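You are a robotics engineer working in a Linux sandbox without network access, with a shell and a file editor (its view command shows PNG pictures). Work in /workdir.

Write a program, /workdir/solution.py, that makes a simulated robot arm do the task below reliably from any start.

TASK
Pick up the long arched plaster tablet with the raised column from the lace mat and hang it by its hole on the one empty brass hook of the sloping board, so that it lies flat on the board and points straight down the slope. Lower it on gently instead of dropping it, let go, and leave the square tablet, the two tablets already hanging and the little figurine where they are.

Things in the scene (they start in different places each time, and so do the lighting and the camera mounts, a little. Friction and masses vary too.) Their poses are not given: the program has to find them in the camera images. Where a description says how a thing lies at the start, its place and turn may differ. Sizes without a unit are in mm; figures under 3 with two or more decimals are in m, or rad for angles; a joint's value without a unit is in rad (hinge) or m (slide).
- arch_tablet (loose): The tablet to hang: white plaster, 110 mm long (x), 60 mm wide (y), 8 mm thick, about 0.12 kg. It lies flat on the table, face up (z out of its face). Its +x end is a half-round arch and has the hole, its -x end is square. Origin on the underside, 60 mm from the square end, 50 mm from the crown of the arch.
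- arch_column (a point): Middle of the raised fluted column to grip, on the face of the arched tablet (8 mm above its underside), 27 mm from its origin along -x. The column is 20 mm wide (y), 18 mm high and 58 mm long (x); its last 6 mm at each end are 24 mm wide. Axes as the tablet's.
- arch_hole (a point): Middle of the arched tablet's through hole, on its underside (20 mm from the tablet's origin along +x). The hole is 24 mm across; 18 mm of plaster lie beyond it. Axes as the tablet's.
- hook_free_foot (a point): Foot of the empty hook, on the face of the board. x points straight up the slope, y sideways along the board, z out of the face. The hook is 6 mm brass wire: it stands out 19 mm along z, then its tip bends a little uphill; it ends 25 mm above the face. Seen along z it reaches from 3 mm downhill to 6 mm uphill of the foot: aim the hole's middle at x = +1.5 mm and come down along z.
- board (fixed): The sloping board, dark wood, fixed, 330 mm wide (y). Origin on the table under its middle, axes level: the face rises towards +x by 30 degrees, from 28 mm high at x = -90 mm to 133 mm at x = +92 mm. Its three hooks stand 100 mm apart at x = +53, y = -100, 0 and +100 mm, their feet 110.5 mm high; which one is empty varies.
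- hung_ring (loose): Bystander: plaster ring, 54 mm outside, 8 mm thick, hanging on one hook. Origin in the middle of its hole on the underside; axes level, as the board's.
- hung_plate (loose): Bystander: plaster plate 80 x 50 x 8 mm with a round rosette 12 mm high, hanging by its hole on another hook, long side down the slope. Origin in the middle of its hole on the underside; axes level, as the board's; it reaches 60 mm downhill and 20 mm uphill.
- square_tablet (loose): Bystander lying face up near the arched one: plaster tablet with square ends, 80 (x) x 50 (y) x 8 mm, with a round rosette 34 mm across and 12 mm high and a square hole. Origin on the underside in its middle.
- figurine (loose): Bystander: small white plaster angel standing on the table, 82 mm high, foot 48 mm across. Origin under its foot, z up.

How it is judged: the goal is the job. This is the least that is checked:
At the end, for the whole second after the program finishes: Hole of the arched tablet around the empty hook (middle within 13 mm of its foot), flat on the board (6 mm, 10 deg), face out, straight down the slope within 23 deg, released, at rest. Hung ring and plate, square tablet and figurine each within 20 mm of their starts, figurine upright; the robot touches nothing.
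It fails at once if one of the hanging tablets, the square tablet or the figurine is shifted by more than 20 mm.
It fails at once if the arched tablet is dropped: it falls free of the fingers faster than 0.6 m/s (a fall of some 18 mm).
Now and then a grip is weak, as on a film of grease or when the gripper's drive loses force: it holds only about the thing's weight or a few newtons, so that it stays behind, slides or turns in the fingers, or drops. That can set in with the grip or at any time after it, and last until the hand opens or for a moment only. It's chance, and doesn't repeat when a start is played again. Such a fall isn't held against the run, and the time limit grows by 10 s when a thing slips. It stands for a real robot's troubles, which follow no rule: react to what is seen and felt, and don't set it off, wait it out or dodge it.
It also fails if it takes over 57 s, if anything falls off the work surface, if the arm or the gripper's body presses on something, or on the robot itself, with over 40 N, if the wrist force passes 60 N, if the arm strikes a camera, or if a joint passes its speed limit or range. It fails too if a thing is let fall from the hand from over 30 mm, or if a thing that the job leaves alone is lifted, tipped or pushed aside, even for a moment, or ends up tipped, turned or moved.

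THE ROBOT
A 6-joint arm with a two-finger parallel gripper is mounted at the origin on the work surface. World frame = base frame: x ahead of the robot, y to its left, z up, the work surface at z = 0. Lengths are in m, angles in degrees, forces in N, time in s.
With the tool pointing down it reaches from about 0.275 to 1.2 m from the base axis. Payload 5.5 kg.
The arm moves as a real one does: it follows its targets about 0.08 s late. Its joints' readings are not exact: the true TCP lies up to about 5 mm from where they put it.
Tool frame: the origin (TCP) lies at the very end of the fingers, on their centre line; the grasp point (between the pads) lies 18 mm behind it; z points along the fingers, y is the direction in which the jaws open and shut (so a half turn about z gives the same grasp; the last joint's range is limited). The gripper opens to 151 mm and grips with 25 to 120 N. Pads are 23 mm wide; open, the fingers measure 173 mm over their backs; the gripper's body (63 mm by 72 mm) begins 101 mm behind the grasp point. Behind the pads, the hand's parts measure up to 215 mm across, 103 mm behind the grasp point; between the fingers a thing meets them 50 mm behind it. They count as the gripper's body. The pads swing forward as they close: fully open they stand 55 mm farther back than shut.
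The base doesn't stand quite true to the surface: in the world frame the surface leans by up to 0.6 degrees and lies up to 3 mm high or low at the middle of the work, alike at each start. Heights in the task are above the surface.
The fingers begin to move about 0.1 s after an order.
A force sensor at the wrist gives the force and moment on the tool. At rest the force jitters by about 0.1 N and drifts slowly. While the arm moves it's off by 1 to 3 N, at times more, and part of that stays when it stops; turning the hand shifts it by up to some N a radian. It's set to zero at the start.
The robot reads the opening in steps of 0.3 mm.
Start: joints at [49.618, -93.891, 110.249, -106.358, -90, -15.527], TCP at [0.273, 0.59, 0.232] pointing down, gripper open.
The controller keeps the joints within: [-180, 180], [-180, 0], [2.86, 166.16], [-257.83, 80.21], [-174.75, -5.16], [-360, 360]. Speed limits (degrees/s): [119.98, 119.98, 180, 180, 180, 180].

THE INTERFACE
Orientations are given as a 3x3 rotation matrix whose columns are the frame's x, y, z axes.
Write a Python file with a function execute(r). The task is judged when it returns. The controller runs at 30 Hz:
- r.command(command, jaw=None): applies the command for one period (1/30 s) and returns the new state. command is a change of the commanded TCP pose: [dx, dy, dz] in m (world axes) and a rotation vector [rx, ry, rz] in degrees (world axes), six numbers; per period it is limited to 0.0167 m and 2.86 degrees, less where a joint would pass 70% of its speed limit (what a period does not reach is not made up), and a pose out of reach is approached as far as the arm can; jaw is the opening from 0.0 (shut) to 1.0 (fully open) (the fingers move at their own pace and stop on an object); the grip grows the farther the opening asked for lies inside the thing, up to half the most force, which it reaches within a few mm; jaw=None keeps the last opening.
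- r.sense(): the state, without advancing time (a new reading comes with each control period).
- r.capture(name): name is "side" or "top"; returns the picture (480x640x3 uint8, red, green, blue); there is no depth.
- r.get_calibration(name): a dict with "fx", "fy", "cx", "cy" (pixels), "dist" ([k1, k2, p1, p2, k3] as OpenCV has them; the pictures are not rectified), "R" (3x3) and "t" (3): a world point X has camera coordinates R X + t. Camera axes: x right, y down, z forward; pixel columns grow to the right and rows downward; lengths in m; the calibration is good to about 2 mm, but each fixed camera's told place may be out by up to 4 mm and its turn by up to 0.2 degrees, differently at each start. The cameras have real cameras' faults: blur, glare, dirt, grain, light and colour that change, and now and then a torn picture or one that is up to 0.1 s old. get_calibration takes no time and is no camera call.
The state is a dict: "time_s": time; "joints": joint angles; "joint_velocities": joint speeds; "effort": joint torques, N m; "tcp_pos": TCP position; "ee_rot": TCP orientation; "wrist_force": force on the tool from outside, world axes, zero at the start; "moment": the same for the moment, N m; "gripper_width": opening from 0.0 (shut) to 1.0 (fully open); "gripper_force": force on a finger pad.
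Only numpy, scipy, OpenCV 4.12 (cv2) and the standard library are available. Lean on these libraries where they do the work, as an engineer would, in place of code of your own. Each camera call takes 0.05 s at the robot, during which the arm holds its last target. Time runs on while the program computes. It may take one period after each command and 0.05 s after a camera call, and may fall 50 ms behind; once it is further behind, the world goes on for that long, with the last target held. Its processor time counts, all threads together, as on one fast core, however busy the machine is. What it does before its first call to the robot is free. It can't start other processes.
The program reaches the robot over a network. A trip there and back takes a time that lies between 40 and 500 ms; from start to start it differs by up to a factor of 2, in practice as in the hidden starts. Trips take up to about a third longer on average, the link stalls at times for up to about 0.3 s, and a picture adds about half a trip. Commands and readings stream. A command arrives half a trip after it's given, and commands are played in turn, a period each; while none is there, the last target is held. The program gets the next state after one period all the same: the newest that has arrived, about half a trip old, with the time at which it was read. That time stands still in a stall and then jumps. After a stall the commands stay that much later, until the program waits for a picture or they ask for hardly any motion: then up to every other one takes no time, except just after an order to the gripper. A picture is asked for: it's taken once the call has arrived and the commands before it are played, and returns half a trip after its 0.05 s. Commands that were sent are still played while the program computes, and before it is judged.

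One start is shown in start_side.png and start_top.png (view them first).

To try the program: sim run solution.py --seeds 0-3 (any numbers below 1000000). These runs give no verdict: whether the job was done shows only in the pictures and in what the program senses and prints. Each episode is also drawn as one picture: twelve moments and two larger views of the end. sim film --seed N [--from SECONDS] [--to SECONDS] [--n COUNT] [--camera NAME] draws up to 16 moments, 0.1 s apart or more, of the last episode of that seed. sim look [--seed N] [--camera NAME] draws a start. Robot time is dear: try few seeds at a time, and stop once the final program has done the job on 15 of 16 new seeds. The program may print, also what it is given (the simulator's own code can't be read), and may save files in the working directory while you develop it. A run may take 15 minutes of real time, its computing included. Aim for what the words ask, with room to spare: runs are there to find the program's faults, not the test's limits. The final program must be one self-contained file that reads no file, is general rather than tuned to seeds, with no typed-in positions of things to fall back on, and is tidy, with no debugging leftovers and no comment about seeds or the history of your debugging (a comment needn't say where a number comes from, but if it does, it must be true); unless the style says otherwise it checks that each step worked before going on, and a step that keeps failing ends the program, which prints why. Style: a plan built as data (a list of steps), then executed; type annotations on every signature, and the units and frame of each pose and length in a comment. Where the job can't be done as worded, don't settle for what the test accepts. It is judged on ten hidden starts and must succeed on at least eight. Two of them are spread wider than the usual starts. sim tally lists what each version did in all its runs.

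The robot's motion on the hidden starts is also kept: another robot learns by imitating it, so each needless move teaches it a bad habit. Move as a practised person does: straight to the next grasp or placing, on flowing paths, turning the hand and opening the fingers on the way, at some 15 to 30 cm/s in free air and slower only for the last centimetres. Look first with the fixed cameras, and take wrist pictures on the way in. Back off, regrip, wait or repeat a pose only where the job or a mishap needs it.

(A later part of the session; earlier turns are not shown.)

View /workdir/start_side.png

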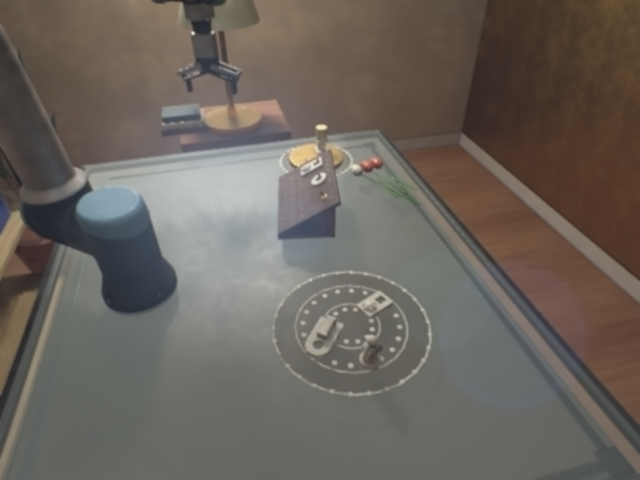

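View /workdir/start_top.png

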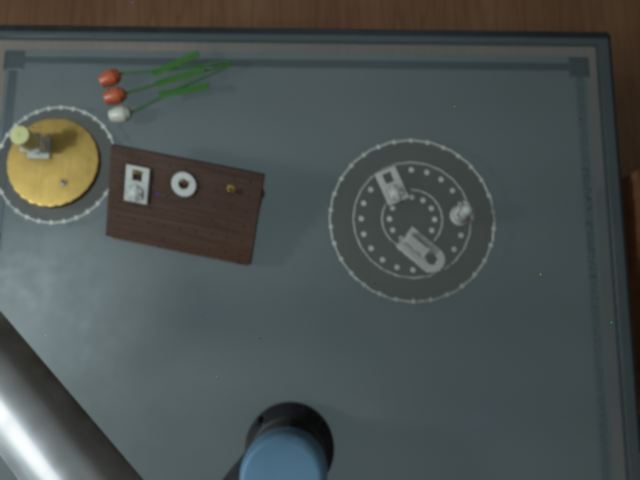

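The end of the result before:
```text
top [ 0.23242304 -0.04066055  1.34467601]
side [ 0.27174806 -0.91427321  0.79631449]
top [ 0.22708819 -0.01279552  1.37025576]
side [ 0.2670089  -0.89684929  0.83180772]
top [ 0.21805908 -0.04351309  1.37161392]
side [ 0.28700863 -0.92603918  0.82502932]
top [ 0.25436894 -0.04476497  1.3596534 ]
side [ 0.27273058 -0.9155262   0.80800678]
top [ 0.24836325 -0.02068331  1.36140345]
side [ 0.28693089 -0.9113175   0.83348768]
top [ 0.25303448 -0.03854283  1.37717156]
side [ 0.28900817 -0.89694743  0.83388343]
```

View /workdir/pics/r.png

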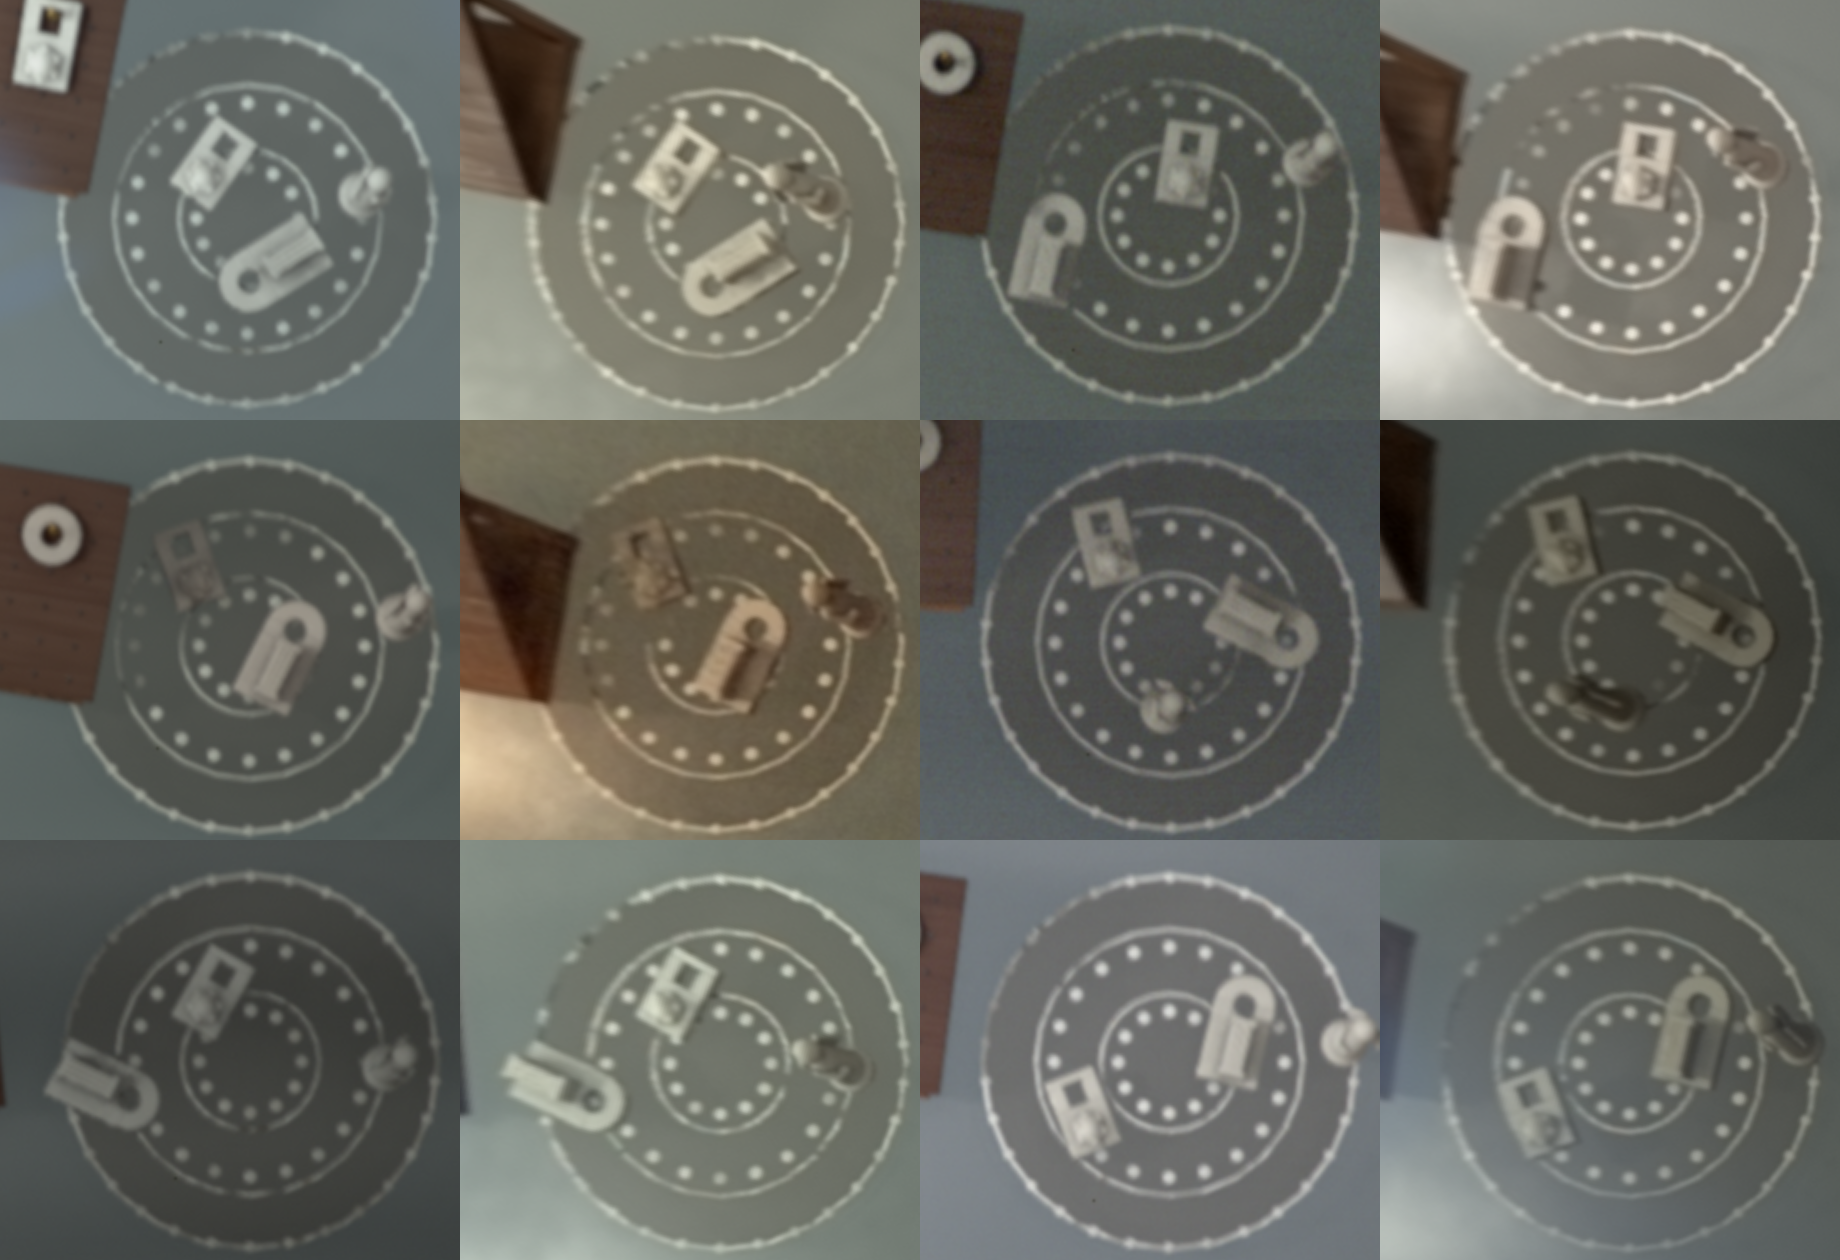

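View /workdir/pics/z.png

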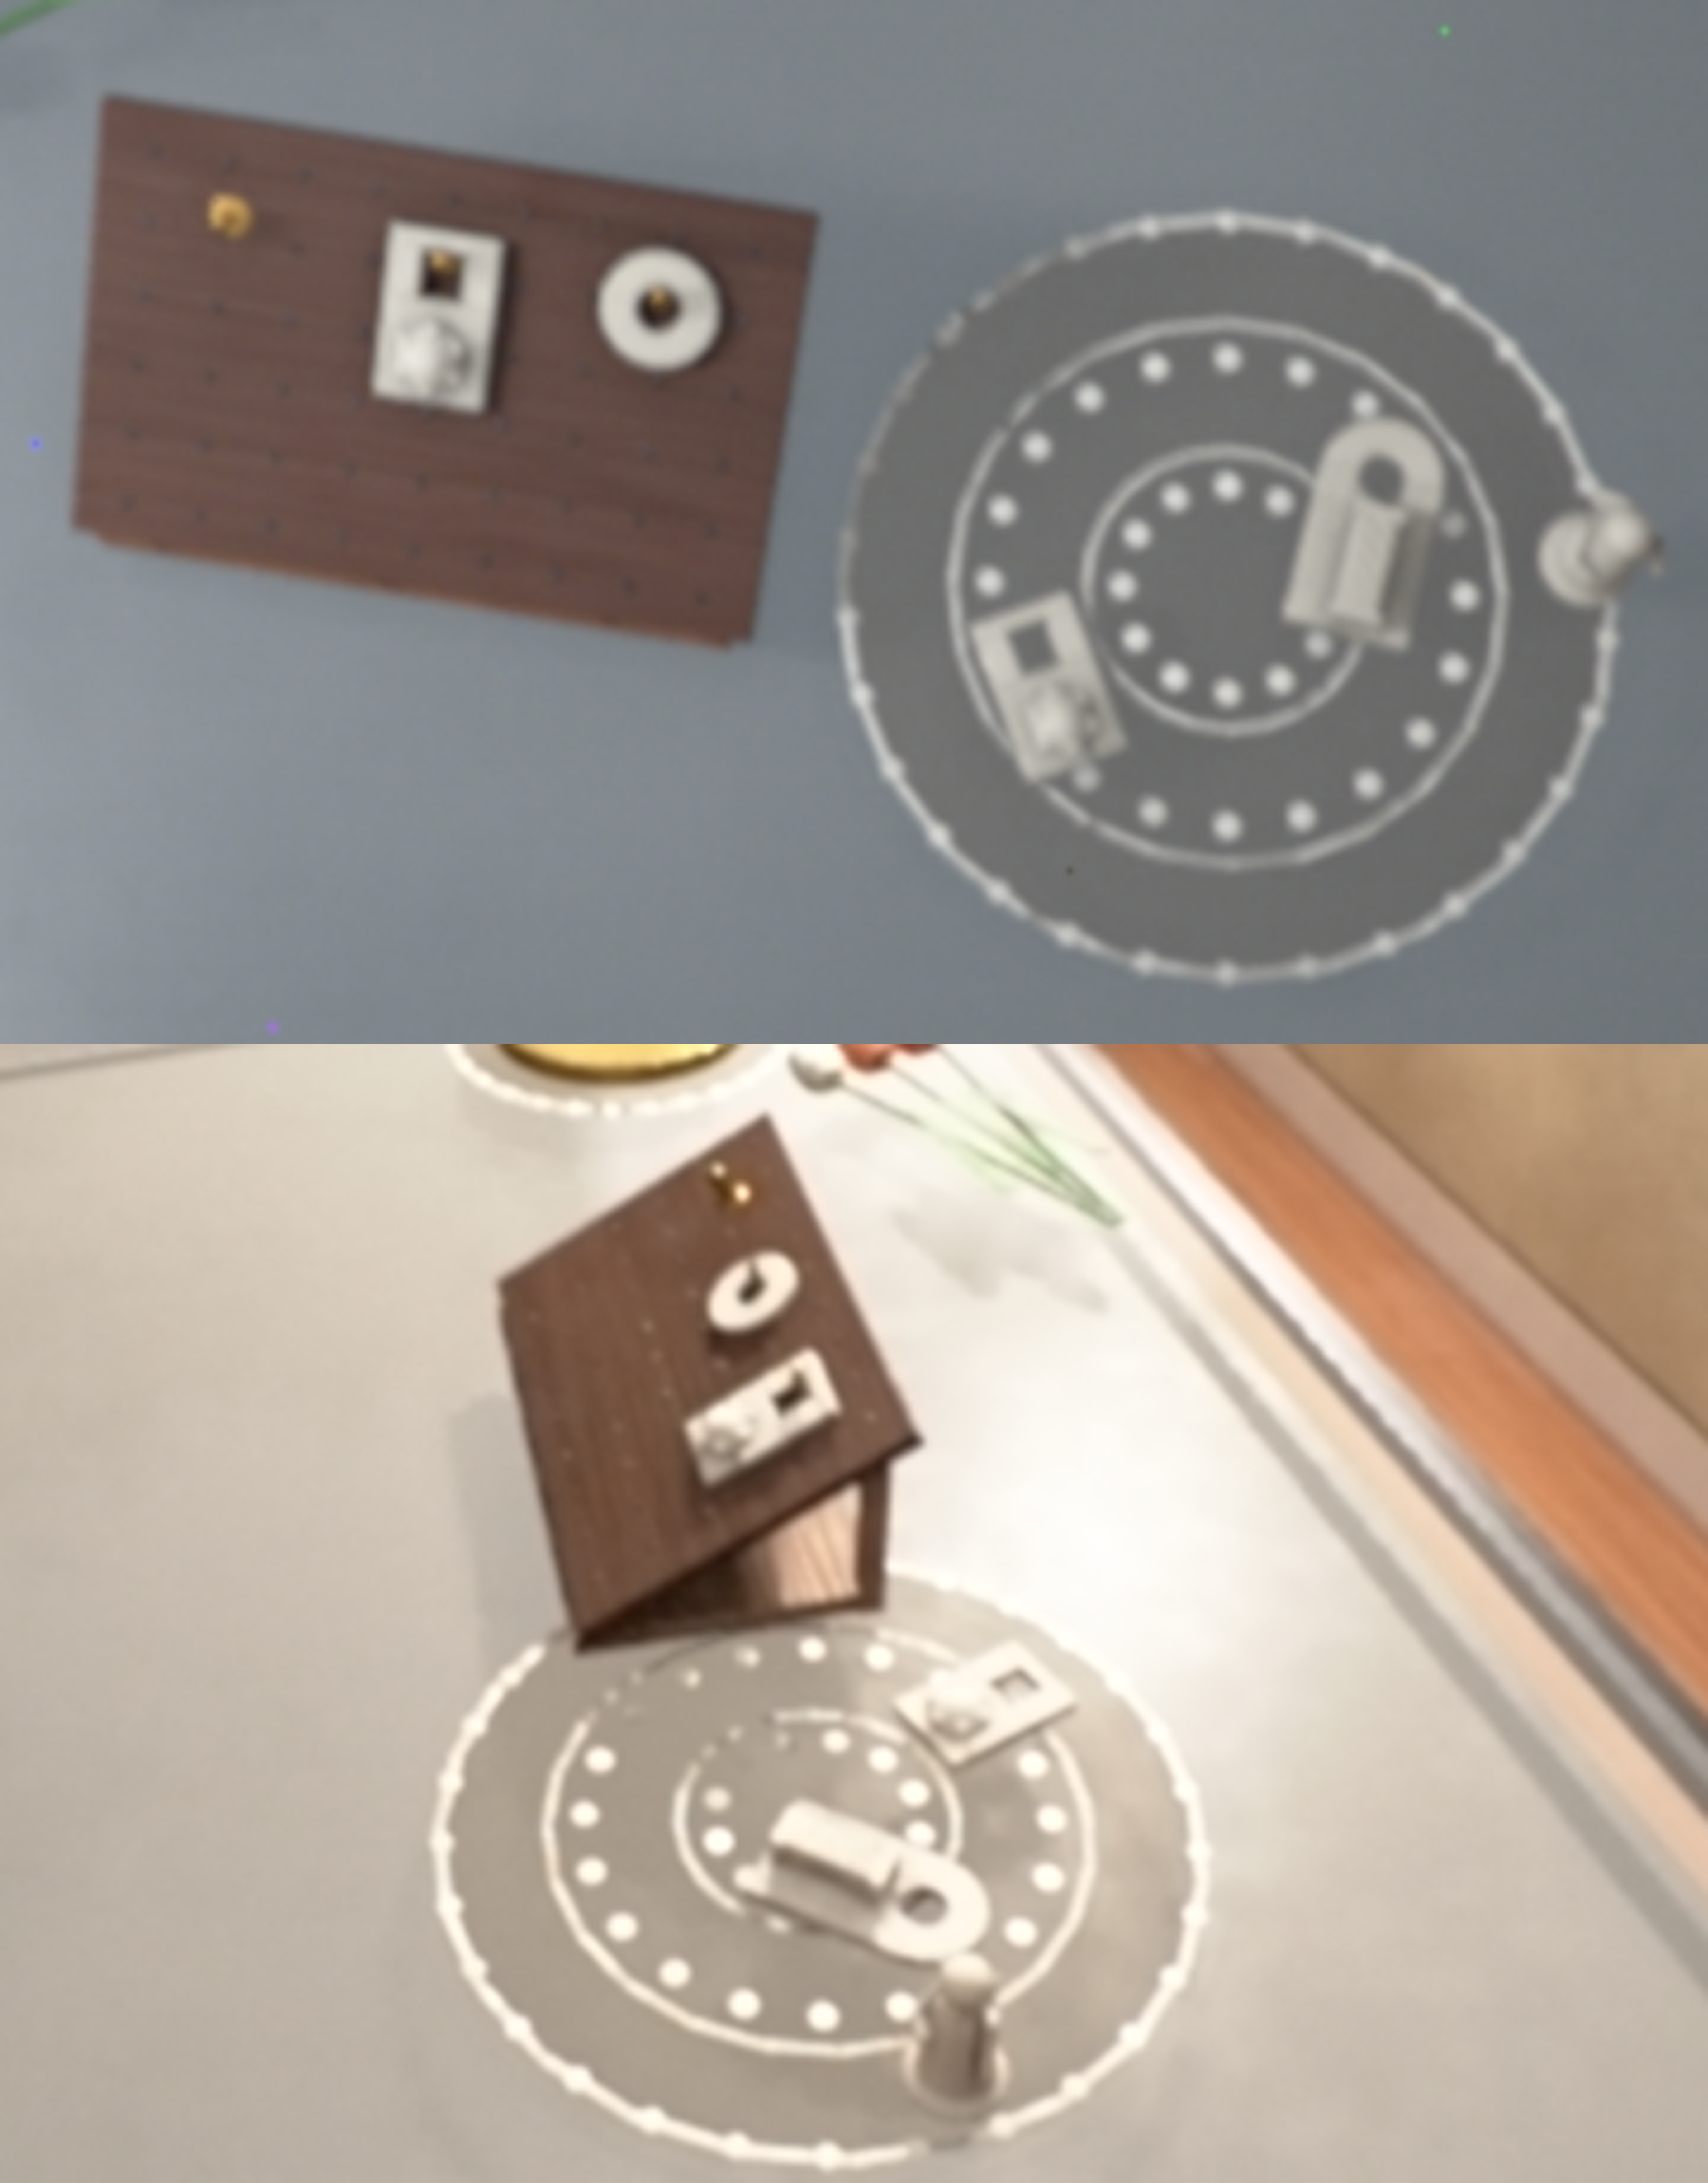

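```bash
cd /workdir; cat > tear.py <<'E'
import pickle,cv2,numpy as np
rows=[];F=[]
for s in range(12):
    d=pickle.load(open(f'data/s{s}.pkl','rb'))
    for n in('top','side'):
        a,b=[cv2.GaussianBlur(x.astype('f4').mean(2),(0,0),1) for x in d[n][:2]]
        rows.append(cv2.resize(np.clip(128+6*(a-b),0,255).astype('u1'),(320,240)))
    im=cv2.GaussianBlur(d['top'][0].astype('f4'),(0,0),1.5)+8
    F.append(np.clip(100+400*np.log(im[...,0]/im[...,1]),0,255).astype('u1'))
cv2.imwrite('pics/d.png',np.vstack([np.hstack(rows[i*6:i*6+6]) for i in range(4)]+[np.hstack([cv2.resize(f,(320,240)) for f in F[i*6:i*6+6]]) for i in range(2)]))
E
python3 tear.py
```

View /workdir/pics/d.png

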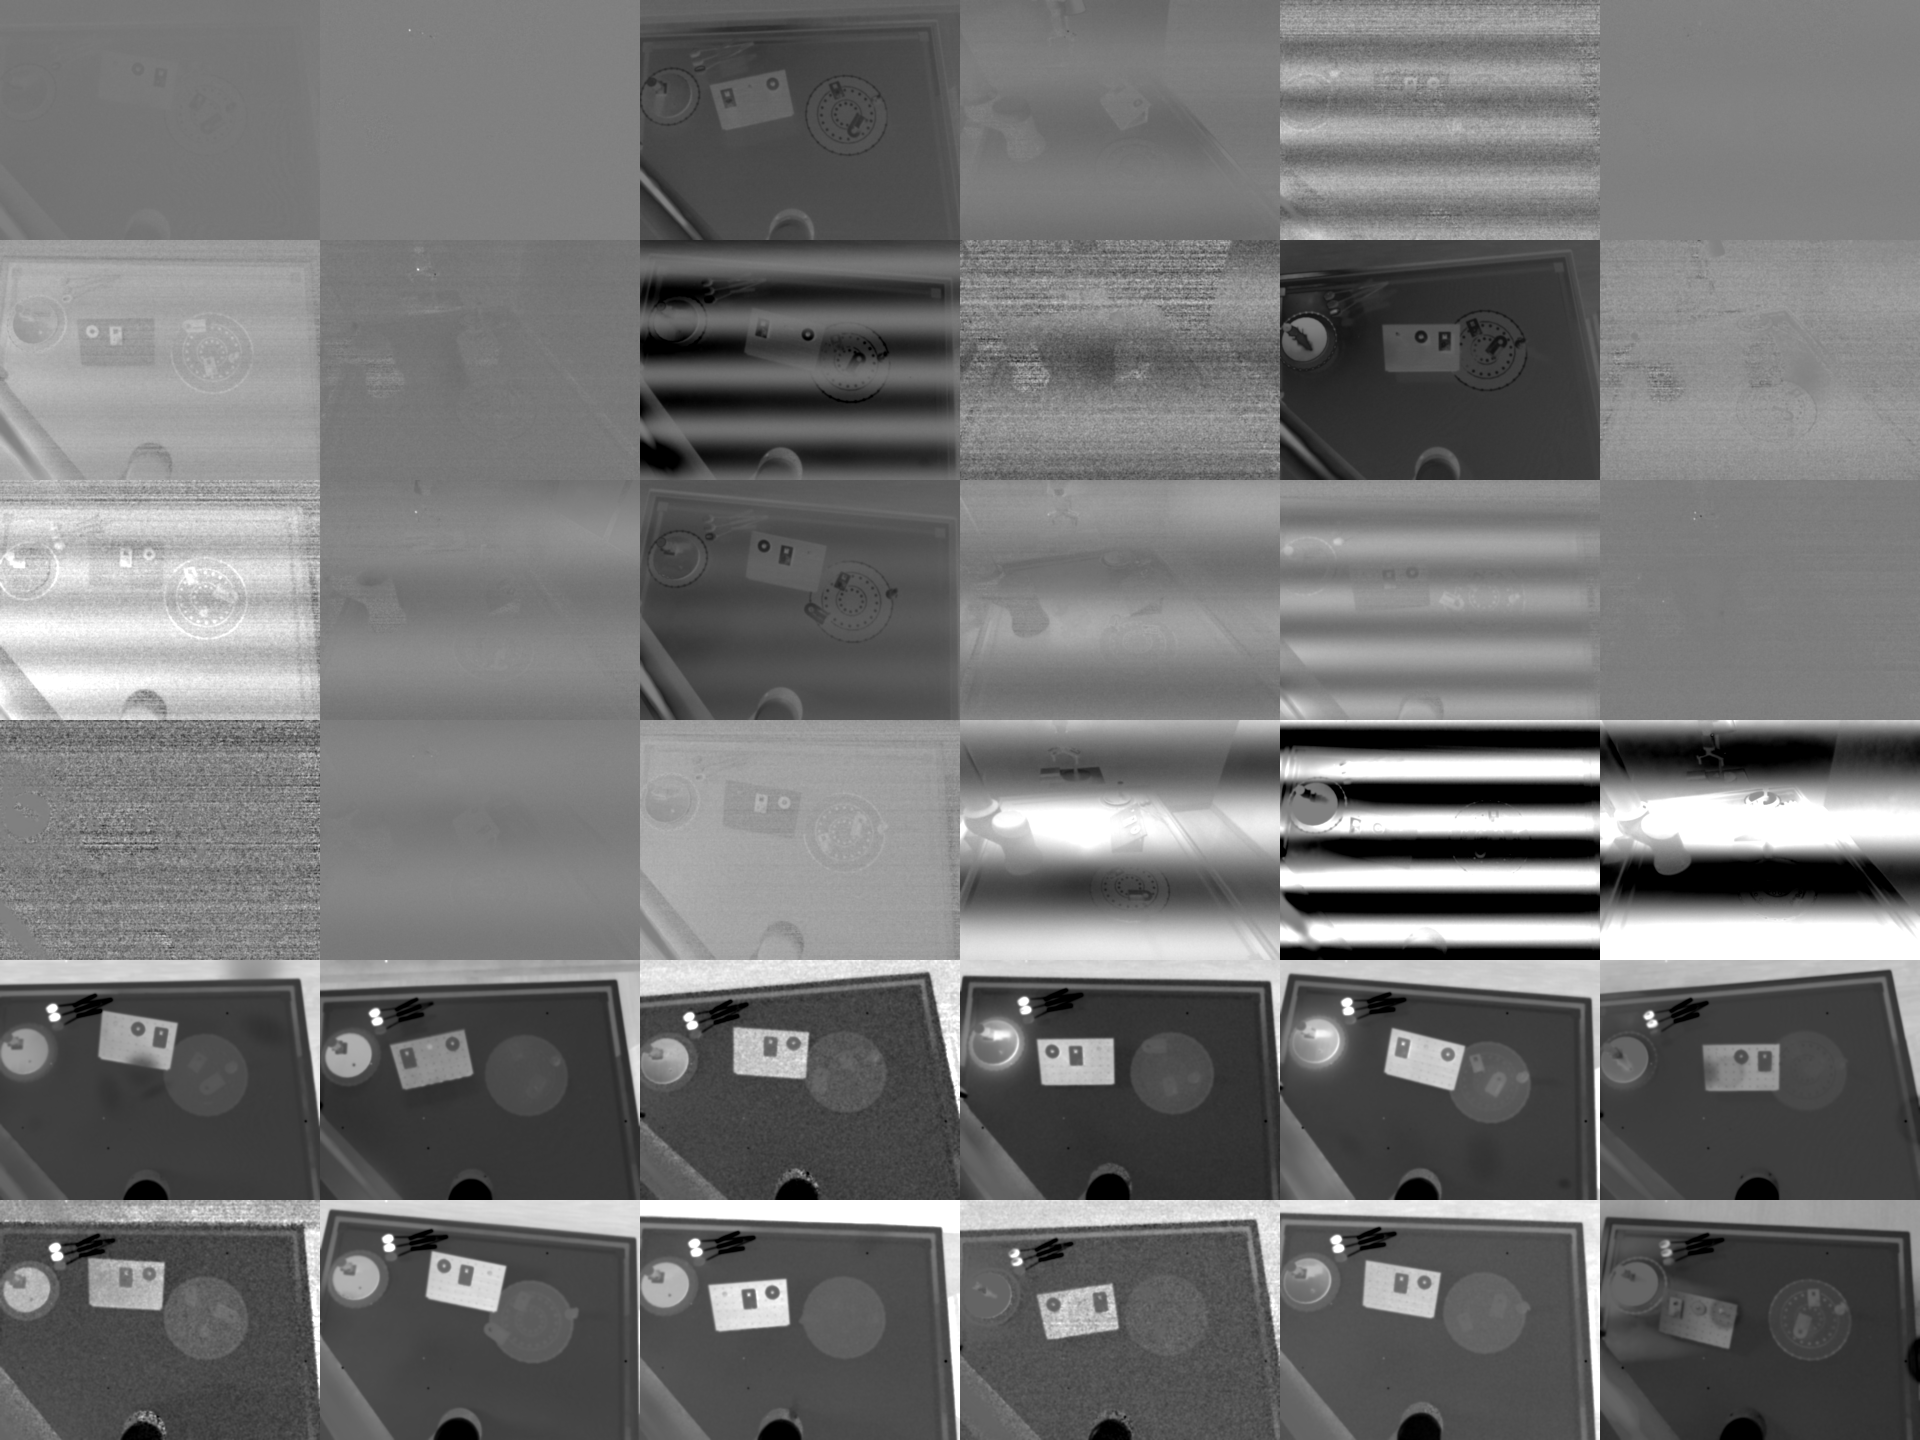

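```bash
cd /workdir; cat > vision.py <<'E'
from __future__ import annotations

from dataclasses import dataclass, field, replace
from typing import Any, Callable, Sequence

import cv2
import numpy as np
from scipy.interpolate import BSpline
from scipy.optimize import least_squares
from scipy.spatial.transform import Rotation

Array = np.ndarray
cv2.setNumThreads(1)

# Tablet frame, m.
THICKNESS = 0.008
HOLE = np.array([0.020, 0.0, 0.0])  # middle of the hole, on the underside
HOLE_RADIUS = 0.012
ARCH_RADIUS = 0.030
SQUARE_END = -0.060  # x

# Board frame (level, on the table under the board's middle), m.
SLOPE = np.radians(30.0)  # rad
HOOK_FEET = np.array([[0.053, y, 0.1105] for y in (-0.1, 0.0, 0.1)])
FACE_CORNERS = np.array([[-0.090, -0.165, 0.028], [0.092, -0.165, 0.133],
                         [0.092, 0.165, 0.133], [-0.090, 0.165, 0.028]])

# World frame, m: the part of the table that is searched, and the size of a search cell.
SEARCH_X, SEARCH_Y, CELL = (0.20, 0.90), (-0.62, 0.62), 0.003


class Failure(Exception):
    """A step did not work; the message says why."""


# ---------------------------------------------------------------- geometry

@dataclass(frozen=True)
class Pose:
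    """A frame in its parent frame: axes as the columns of `rot`, origin `pos` in m."""
    rot: Array
    pos: Array

    def __matmul__(self, other: Pose) -> Pose:
        return Pose(self.rot @ other.rot, self.apply(other.pos))

    def apply(self, points: Array) -> Array:
        """Points (m) from this frame to the parent frame."""
        return points @ self.rot.T + self.pos

    def inverse(self) -> Pose:
        return Pose(self.rot.T, -self.pos @ self.rot)

    def shifted(self, offset: Array) -> Pose:
        """Moved by `offset` (m, parent frame)."""
        return Pose(self.rot, self.pos + offset)


def pose(x: float = 0.0, y: float = 0.0, z: float = 0.0,
         rx: float = 0.0, ry: float = 0.0, rz: float = 0.0) -> Pose:
    """A pose from its origin (m) and rotation vector (rad), both in the parent frame."""
    return Pose(cv2.Rodrigues(np.array([rx, ry, rz], float))[0], np.array([x, y, z], float))


def turn_between(start: Array, end: Array) -> Array:
    """The rotation vector (rad, parent axes) that takes one orientation to another."""
    return Rotation.from_matrix(end @ start.T).as_rotvec()


def hook_frame(board: Pose, index: int) -> Pose:
    """World pose of a hook's foot: x up the slope, z out of the face."""
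    return board @ pose(*HOOK_FEET[index], ry=-SLOPE)


@dataclass(frozen=True)
class Outline:
    """Edge points (m) and their unit normals, in a thing's own frame. The picture's
    `channel` falls along the normals, from the thing to its surroundings."""
    points: Array
    normals: Array
    channel: str = "light"

    def __add__(self, other: Outline) -> Outline:
        return Outline(np.vstack([self.points, other.points]),
                       np.vstack([self.normals, other.normals]), self.channel)


def line(start: Sequence[float], end: Sequence[float], count: int, channel: str = "light") -> Outline:
    """A straight edge (ends in m) with the thing on its left, seen from above."""
    a, b = np.array(start), np.array(end)
    normal = np.cross(b - a, [0.0, 0.0, 1.0])
    shares = (np.arange(count)[:, None] + 0.5) / count
    return Outline(a + shares * (b - a), np.tile(normal / np.linalg.norm(normal), (count, 1)), channel)


def arc(x: float, radius: float, span: float, count: int, outward: float) -> Outline:
    """A round edge on a plaster face: centre x and radius in m, span in rad about +x."""
    angles = ((np.arange(count) + 0.5) / count - 0.5) * span
    radial = np.stack([np.cos(angles), np.sin(angles), 0 * angles], 1)
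    return Outline(radial * radius + [x, 0.0, THICKNESS], radial * outward)


def polygon(corners: Array, count: int, channel: str = "light") -> Outline:
    """The edges between counter-clockwise corners (m), with `count` points on each."""
    edges = [line(a, b, count, channel) for a, b in zip(corners, np.roll(corners, -1, 0))]
    return sum(edges[1:], edges[0])


TABLET = (arc(HOLE[0], ARCH_RADIUS, np.pi, 20, 1.0) + arc(HOLE[0], HOLE_RADIUS, 2 * np.pi, 16, -1.0)
          + line((HOLE[0], ARCH_RADIUS, THICKNESS), (SQUARE_END, ARCH_RADIUS, THICKNESS), 16)
          + line((SQUARE_END, ARCH_RADIUS, THICKNESS), (SQUARE_END, -ARCH_RADIUS, THICKNESS), 12)
          + line((SQUARE_END, -ARCH_RADIUS, THICKNESS), (HOLE[0], -ARCH_RADIUS, THICKNESS), 16))
RING = arc(0.0, 0.027, 2 * np.pi, 32, 1.0)
PLATE = polygon(np.array([[-0.06, -0.025, THICKNESS], [0.02, -0.025, THICKNESS],
                          [0.02, 0.025, THICKNESS], [-0.06, 0.025, THICKNESS]]), 12)
BOARD = polygon(FACE_CORNERS, 24, "red")


# ---------------------------------------------------------------- vision

class View:
    """One picture with its camera's calibration."""

    def __init__(self, picture: Array, calibration: dict[str, Any]) -> None:
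        self.calibration = calibration
        self.camera = Pose(np.array(calibration["R"]), np.array(calibration["t"]))  # world in camera frame
        self.shift = np.zeros(2)  # px, correction to the calibration
        smooth = cv2.GaussianBlur(picture.astype(np.float32), (0, 0), 0.7) + 10.0
        red, green, blue = cv2.split(smooth)
        self.channels = {"light": cv2.log(red + green + blue),
                         "red": cv2.GaussianBlur(cv2.log(red / green), (0, 0), 0.8) * 2.0}

    def project(self, points: Array) -> Array:
        """World points (m) to pixels."""
        cal = self.calibration
        local = self.camera.apply(points)
        flat = local[..., :2] / local[..., 2:]
        r2 = np.sum(flat * flat, -1, keepdims=True)
        k1, k2, _, _, k3 = cal["dist"]
        flat = flat * (1.0 + r2 * (k1 + r2 * (k2 + r2 * k3)))
        return flat * [cal["fx"], cal["fy"]] + [cal["cx"], cal["cy"]] + self.shift

    def sample(self, channel: str, pixels: Array) -> Array:
        """A channel's values at a 2-D array of pixels."""
        return cv2.remap(self.channels[channel], pixels.astype(np.float32), None,
                         cv2.INTER_LINEAR, borderMode=cv2.BORDER_REPLICATE)

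    def edges(self, outline: Outline, where: Pose, reach: float) -> tuple[Array, Array, Array, Array]:
        """Looks up to `reach` px across each edge point of a thing at the world pose `where`.
        Gives the expected pixels, their normals, the edges' offsets (px) and strengths (0 to 1)."""
        pixels = self.project(where.apply(outline.points))
        along = np.cross([0.0, 0.0, 1.0], outline.normals)
        tangent = self.project(where.apply(outline.points + 0.001 * along)) - pixels
        normals = tangent[:, ::-1] * [-1.0, 1.0] / np.linalg.norm(tangent, axis=1, keepdims=True)
        steps = np.arange(-reach, reach + 0.1, 0.25)
        across = pixels[:, None] + steps[:, None] * normals[:, None]
        fall = (self.sample(outline.channel, across - 0.75 * normals[:, None])
                - self.sample(outline.channel, across + 0.75 * normals[:, None]))
        peaks = np.zeros_like(fall)
        inner = fall[:, 1:-1]
        peaks[:, 1:-1] = np.maximum(inner, 0.0) * (inner >= fall[:, :-2]) * (inner >= fall[:, 2:])
        best = np.argmax(peaks * np.exp(-0.5 * (steps / reach) ** 2), 1)
        height = peaks[np.arange(len(best)), best]
        return pixels, normals, steps[best], height / (height + 0.04)

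    def support(self, outline: Outline, where: Pose) -> float:
        """How well (0 to 1) the picture bears out a thing at the world pose `where`."""
        _, _, offsets, strengths = self.edges(outline, where, 2.0)
        return float(np.mean(strengths * np.exp(-0.5 * offsets ** 2)))

    def match(self, outline: Outline, where: Pose, offsets: Array) -> Array:
        """Edge score of a thing at the world pose `where`, moved by each of `offsets` (m, world)."""
        points = where.apply(outline.points) + offsets[:, None]
        step = 0.003 * outline.normals @ where.rot.T
        fall = (self.sample(outline.channel, self.project(points - step))
                - self.sample(outline.channel, self.project(points + step)))
        return np.mean(fall / (np.abs(fall) + 0.1), 1)


def fit(views: Sequence[View], outline: Outline, guess: Pose, spread: Sequence[float],
        reaches: Sequence[float] = (4.0, 3.0, 2.0)) -> Pose:
    """Refines a thing's world pose on its edges. `spread` is how far the guess may be out
    along (m) and about (rad) its own axes; 0 holds that freedom fixed."""
    scale = np.array(spread)
    free = scale > 0

    def placed(values: Array) -> Pose:
        change = np.zeros(6)
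        change[free] = values * scale[free]
        return guess @ pose(*change)

    def residuals(values: Array, found: list[tuple[Array, Array, Array, Array]]) -> Array:
        points = placed(values).apply(outline.points)
        misses = [strengths * (np.sum((view.project(points) - pixels) * normals, 1) - offsets)
                  for view, (pixels, normals, offsets, strengths) in zip(views, found)]
        return np.concatenate(misses + [0.5 * values])

    values = np.zeros(int(free.sum()))
    for reach in reaches:
        found = [view.edges(outline, placed(values), reach) for view in views]
        values = least_squares(residuals, values, args=(found,), loss="cauchy",
                               f_scale=0.2 * reach, max_nfev=5).x
    return placed(values)


def grid(xs: Array, ys: Array, z: float = 0.0) -> Array:
    """A level grid of points (m), indexed [x, y]."""
    x, y = np.meshgrid(xs, ys, indexing="ij")
    return np.stack([x, y, np.full_like(x, z)], -1)


def search(view: View, outline: Outline, centre: Pose, radius: float, step: float,
           turns: Sequence[float] = (0.0,)) -> tuple[float, Pose]:
    """The best score and world pose among shifts (m) and turns (rad) in the x-y plane of `centre`."""
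    span = np.arange(-radius, radius + step / 2, step)
    offsets = grid(span, span).reshape(-1, 3) @ centre.rot.T
    turned = [centre @ pose(rz=turn) for turn in turns]
    scores = np.array([view.match(outline, where, offsets) for where in turned])
    i, j = np.unravel_index(np.argmax(scores), scores.shape)
    return float(scores[i, j]), turned[i].shifted(offsets[j])


def locate_board(top: View) -> Pose:
    """World pose of the board: a reddish patch of its size on the grey table."""
    cell = 0.01  # m
    cells = grid(np.arange(*SEARCH_X, cell), np.arange(*SEARCH_Y, cell), FACE_CORNERS[:, 2].mean())
    red = top.sample("red", top.project(cells))
    red = np.clip(red - np.median(red), 0.0, 0.4)
    patch = cv2.blur(red, (33, 19)) - cv2.blur(red, (45, 31))
    x, y, _ = cells[np.unravel_index(np.argmax(patch), patch.shape)]
    _, rough = search(top, BOARD, pose(x, y), 0.04, 0.008, np.radians(np.arange(-42, 43, 4)))
    board = fit([top], BOARD, rough, (0.02, 0.02, 0, 0, 0, 0.1), (6.0, 4.0, 2.0))
    return board


def tablet_candidates(top: View, count: int) -> list[Pose]:
    """World poses on the table at which the picture most resembles the tablet's outline."""
    cells = grid(np.arange(*SEARCH_X, CELL), np.arange(*SEARCH_Y, CELL), THICKNESS)
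    rise_x, rise_y = np.gradient(top.sample("light", top.project(cells)))
    size = np.hypot(rise_x, rise_y) + 0.04
    margin = 24  # cells, more than the tablet's radius
    rises = [np.pad(rise / size, margin) for rise in (rise_x, rise_y)]
    rows, cols = size.shape
    yaws = np.radians(np.arange(0, 360, 10))
    scores = np.zeros((len(yaws), rows, cols), np.float32)
    for score, yaw in zip(scores, yaws):
        turned = pose(rz=yaw)
        places = np.rint(turned.apply(TABLET.points) / CELL).astype(int) + margin
        for (i, j, _), normal in list(zip(places, turned.apply(TABLET.normals)))[::2]:
            for rise, part in zip(rises, normal):
                cv2.scaleAdd(rise[i:i + rows, j:j + cols], -part, score, score)
    best = scores.max(0)
    peaks = np.argwhere(best == cv2.dilate(best, np.ones((9, 9), np.uint8)))
    peaks = peaks[np.argsort(-best[tuple(peaks.T)])[:count]]
    return [pose(*cells[i, j, :2], rz=yaws[np.argmax(scores[:, i, j])]) for i, j in peaks]
E
cat > tv.py <<'E'
import pickle,time,sys
from vision import *
np.set_printoptions(precision=1,suppress=True)
def yaw(p): return np.degrees(np.arctan2(p.rot[1,0],p.rot[0,0]))
for s in range(12):
    d=pickle.load(open(f'data/s{s}.pkl','rb'))
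    t=time.time();top,side=[View(d[n][0],d['cal'][n]) for n in('top','side')];t0=time.time()
    b=locate_board(top);t1=time.time()
    C=tablet_candidates(top,4);t2=time.time()
    F=[fit([top],TABLET,c,(.01,.01,0,0,0,.2)) for c in C];t3=time.time()
    S=[top.support(TABLET,f) for f in F]; T=F[np.argmax(S)]
    Ts=fit([side],TABLET,search(side,TABLET,T,.016,.002)[1],(.01,.01,0,0,0,.1))
    bs=fit([side],BOARD,b,(.01,.01,0,0,0,.02))
    print(s,'t',np.array([t0-t,t1-t0,t2-t1,t3-t2])*1e3,'B',b.pos*1e3,'%.1f %.2f'%(yaw(b),top.support(BOARD,b)),(bs.pos-b.pos)*1e3,'%.2f'%side.support(BOARD,bs),'T',T.pos*1e3,'%.1f'%yaw(T),np.array(S)*100,(Ts.pos-T.pos)*1e3,'%.1f %.2f'%(yaw(Ts)-yaw(T),side.support(TABLET,Ts)))
    for k in range(3):
        h=hook_frame(b,k); o=''
        for nm,O in(('ring',RING),('plate',PLATE)):
            sc,g=search(top,O,h@pose(-.007),.009,.003)
            if sc>.5:
                sp=(.01,.01,0,0,0,.1*(nm=='plate'))
                g=fit([top],O,g,sp); g2=fit([side],O,search(side,O,g,.016,.002)[1],sp)
                o+=f" {nm} {sc:.2f} {h.inverse().apply(g.pos)*1e3} side {(g2.pos-g.pos)*1e3} px {side.project(g2.pos)-side.project(g.pos)} {side.support(O,g2):.2f}"
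            else: o+=f' {nm} {sc:.2f}'
        print('    ',o)
E
python3 tv.py
```

```text
0 t [ 35.2  81.4 150.7  56.8] B [640.9  39.1   0. ] -11.1 0.52 [ -7.9 -12.9   0. ] 0.44 T [ 449.4 -286.2    0. ] 121.7 [69.7 54.6 39.2 43.7] [-3.6 -2.2  0. ] 0.3 0.73
      ring 0.60 [-12.5  -1.   -0. ] side [-5.5 -3.9 -2.7] px [-1.5  2. ] 0.44 plate 0.85 [-6.7  1.  -0. ] side [-6.  -6.2 -2.7] px [-1.4  2.5] 0.67
      ring 0.87 [-6.2 -0.5  0. ] side [-5.5 -2.5 -2.8] px [-1.6  1.6] 0.81 plate 0.43
      ring 0.07 plate 0.09
1 t [ 17.2  77.8 100.5  52.1] B [557.1 159.3   0. ] 10.2 0.55 [-4.3 -4.9  0. ] 0.34 T [ 433.8 -299.4    0. ] 146.4 [67.6 51.2 40.6 41.8] [  3.4 -11.1   0. ] -0.2 0.73
      ring 0.86 [-3.  -2.6 -0. ] side [  0.4 -17.3  -1.6] px [2.1 3.8] 0.72 plate 0.30
      ring 0.14 plate 0.12
      ring 0.58 [-9.7 -3.8 -0. ] side [  0.4 -15.1  -1.3] px [1.5 2.7] 0.47 plate 0.83 [-8.5 -2.4 -0. ] side [  4.8 -22.8   0.4] px [3.5 3.2] 0.68
2 t [15.1 86.4 84.4 34.2] B [597.   61.9   0. ] -9.1 0.57 [-4.  -6.7  0. ] 0.52 T [ 477.1 -150.3    0. ] -14.8 [72.2 56.8 52.6 40.1] [-2.4  2.4  0. ] 0.8 0.71
      ring 0.87 [-8.3  2.6  0. ] side [-1.7  3.6 -1.3] px [-1.1 -0.3] 0.81 plate 0.37
      ring 0.59 [-11.4   2.6   0. ] side [-4.1  1.5 -2.5] px [-1.6  0.6] 0.45 plate 0.85 [-6.1  3.8  0. ] side [-4.7 -0.3 -2.6] px [-1.6  1. ] 0.65
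      ring 0.17 plate 0.18
3 t [ 8.3 52.2 63.8 32.3] B [518.5 158.1   0. ] 2.0 0.66 [ -4.2 -20.8   0. ] 0.56 T [ 622.6 -183.5    0. ] 93.4 [70.6 49.3 40.2 42.5] [-1.6 -0.4  0. ] -0.3 0.71
      ring 0.13 plate 0.09
      ring 0.59 [-11.3  -1.1   0. ] side [-3.6 -6.6 -2.2] px [-0.6  2. ] 0.51 plate 0.83 [-5.5  0.5 -0. ] side [-3.6 -8.7 -2.3] px [-0.4  2.4] 0.73
      ring 0.86 [-6.3 -1.   0. ] side [-2.4 -9.1 -1.5] px [0. 2.] 0.85 plate 0.38
4 t [ 8.2 50.7 62.5 30.7] B [549.4  33.9   0. ] -9.6 0.60 [ 1.9 -4.9  0. ] 0.53 T [ 491.8 -305.9    0. ] -28.0 [68.8 52.8 42.8 39.7] [2.  0.8 0. ] 0.8 0.70
      ring 0.87 [-7.  3.  0.] side [-0.6 -2.2 -0.1] px [0.  0.6] 0.83 plate 0.35
      ring 0.09 plate 0.04
      ring 0.60 [-12.    1.1  -0. ] side [-1.3 -2.8 -0.5] px [-0.2  0.7] 0.54 plate 0.84 [-6.7 -0.2  0. ] side [-1.8 -1.7 -0.8] px [-0.4  0.6] 0.68
5 t [ 13.4  73.9 101.9  54.9] B [514.3  22.8   0. ] -5.0 0.58 [ -3.1 -12.3   0. ] 0.60 T [ 512.9 -325.7    0. ] -45.6 [71.8 49.3 43.6 40.7] [2.  0.9 0. ] 0.7 0.62
      ring 0.55 [-11.   -1.8  -0. ] side [ 0.2 -2.2  0.2] px [0.3 0.5] 0.38 plate 0.84 [-5.2 -3.4  0. ] side [ 0.3 -1.4  0.2] px [0.3 0.3] 0.47
      ring 0.86 [-8.  -2.3 -0. ] side [ 1.1 -3.2  0.8] px [0.8 0.4] 0.64 plate 0.44
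      ring 0.05 plate 0.06
6 t [11.8 73.5 84.8 51.5] B [626.3  88.6   0. ] -2.5 0.56 [-2.2 -9.3  0. ] 0.35 T [ 511.9 -369.7    0. ] -117.8 [68.7 51.6 47.7 44. ] [1.7 4.5 0. ] -0.7 0.72
      ring 0.85 [-7.6  0.1  0. ] side [ 2.2 -0.3  1.3] px [ 0.9 -0.4] 0.85 plate 0.38
      ring 0.57 [-12.6  -0.5   0. ] side [1.4 0.3 0.8] px [ 0.5 -0.3] 0.48 plate 0.82 [-7.8 -1.5 -0. ] side [ 1.7 -0.3  1. ] px [ 0.6 -0.3] 0.76
      ring 0.15 plate 0.14
7 t [11.8 56.5 66.  32. ] B [623.5  45.3   0. ] -6.0 0.59 [-4.3 -8.5  0. ] 0.48 T [ 430.3 -109.4    0. ] 62.2 [71.7 51.  42.6 41.9] [-2.1  2.6  0. ] -0.5 0.60
      ring 0.10 plate 0.09
      ring 0.59 [-12.4  -1.2   0. ] side [-2.3  1.1 -1.4] px [-0.9  0.3] 0.39 plate 0.85 [-6.8  0.8  0. ] side [-3.2 -2.  -1.7] px [-0.8  1.1] 0.64
      ring 0.87 [-6.6 -0.8 -0. ] side [-2.6  1.7 -1.6] px [-1.   0.3] 0.80 plate 0.46
8 t [11.7 53.7 65.  32.2] B [519.9 150.    0. ] 6.6 0.64 [ -3.2 -21.2   0. ] 0.46 T [ 469.8 -130.4    0. ] -115.7 [74.  55.  43.5 43. ] [-1.8 -4.6  0. ] 0.3 0.73
      ring 0.88 [-7.9 -2.7  0. ] side [-1.8 -4.1 -1.3] px [-0.2  1.3] 0.85 plate 0.44
      ring 0.62 [-11.1  -2.   -0. ] side [-3.6 -6.2 -2.5] px [-0.7  2. ] 0.50 plate 0.85 [-5.7  0.4 -0. ] side [ -3.7 -10.6  -2.8] px [-0.3  2.9] 0.70
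      ring 0.14 plate 0.09
9 t [ 21.2  86.4 114.9  51.7] B [512.2 127.2   0. ] 6.3 0.57 [-11.6 -12.6   0. ] 0.45 T [ 595.1 -192.5    0. ] -121.7 [64.5 52.6 44.6 45.3] [-9.   1.2  0. ] 1.5 0.67
      ring 0.57 [-10.4  -2.3   0. ] side [-10.2   4.4  -5.6] px [-4.1  1.2] 0.46 plate 0.84 [-4.4 -3.4 -0. ] side [-11.6   3.1  -6.5] px [-4.5  1.8] 0.66
      ring 0.16 plate 0.13
      ring 0.86 [-8.2 -3.  -0. ] side [-7.4  4.6 -3.9] px [-2.7  0.6] 0.78 plate 0.45
10 t [ 18.2  83.2 115.6  60.8] B [572.8 113.    0. ] -8.2 0.59 [-2.3  1.4  0. ] 0.36 T [ 535.7 -339.1    0. ] -14.6 [67.1 51.1 41.6 44.6] [-0.1  5.4  0. ] 0.6 0.74
      ring 0.87 [-7.5 -1.4 -0. ] side [-0.2  7.6 -0.8] px [-0.9 -1.4] 0.82 plate 0.42
      ring 0.57 [-12.5  -1.4  -0. ] side [-1.5  8.  -1.5] px [-1.3 -1.1] 0.48 plate 0.84 [-7.1  0.2 -0. ] side [-2.4  5.5 -1.8] px [-1.4 -0.5] 0.69
      ring 0.13 plate 0.09
11 t [ 13.6  82.1 114.6  60. ] B [451.9 235.    0. ] -10.6 0.50 [ 5.6 -7.7  0. ] 0.44 T [ 451.7 -231.7    0. ] 164.0 [64.9 40.6 38.6 33.6] [5.5 1.7 0. ] -0.8 0.67
      ring 0.03 plate 0.07
      ring 0.78 [-8.1 -1.2  0. ] side [ 5.1 -4.3  3.3] px [ 1.9 -0.4] 0.68 plate 0.34
      ring 0.39 plate 0.61 [-9.8 -2.3 -0. ] side [ 7.9 -6.   5.1] px [ 2.7 -0.7] 0.51
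```

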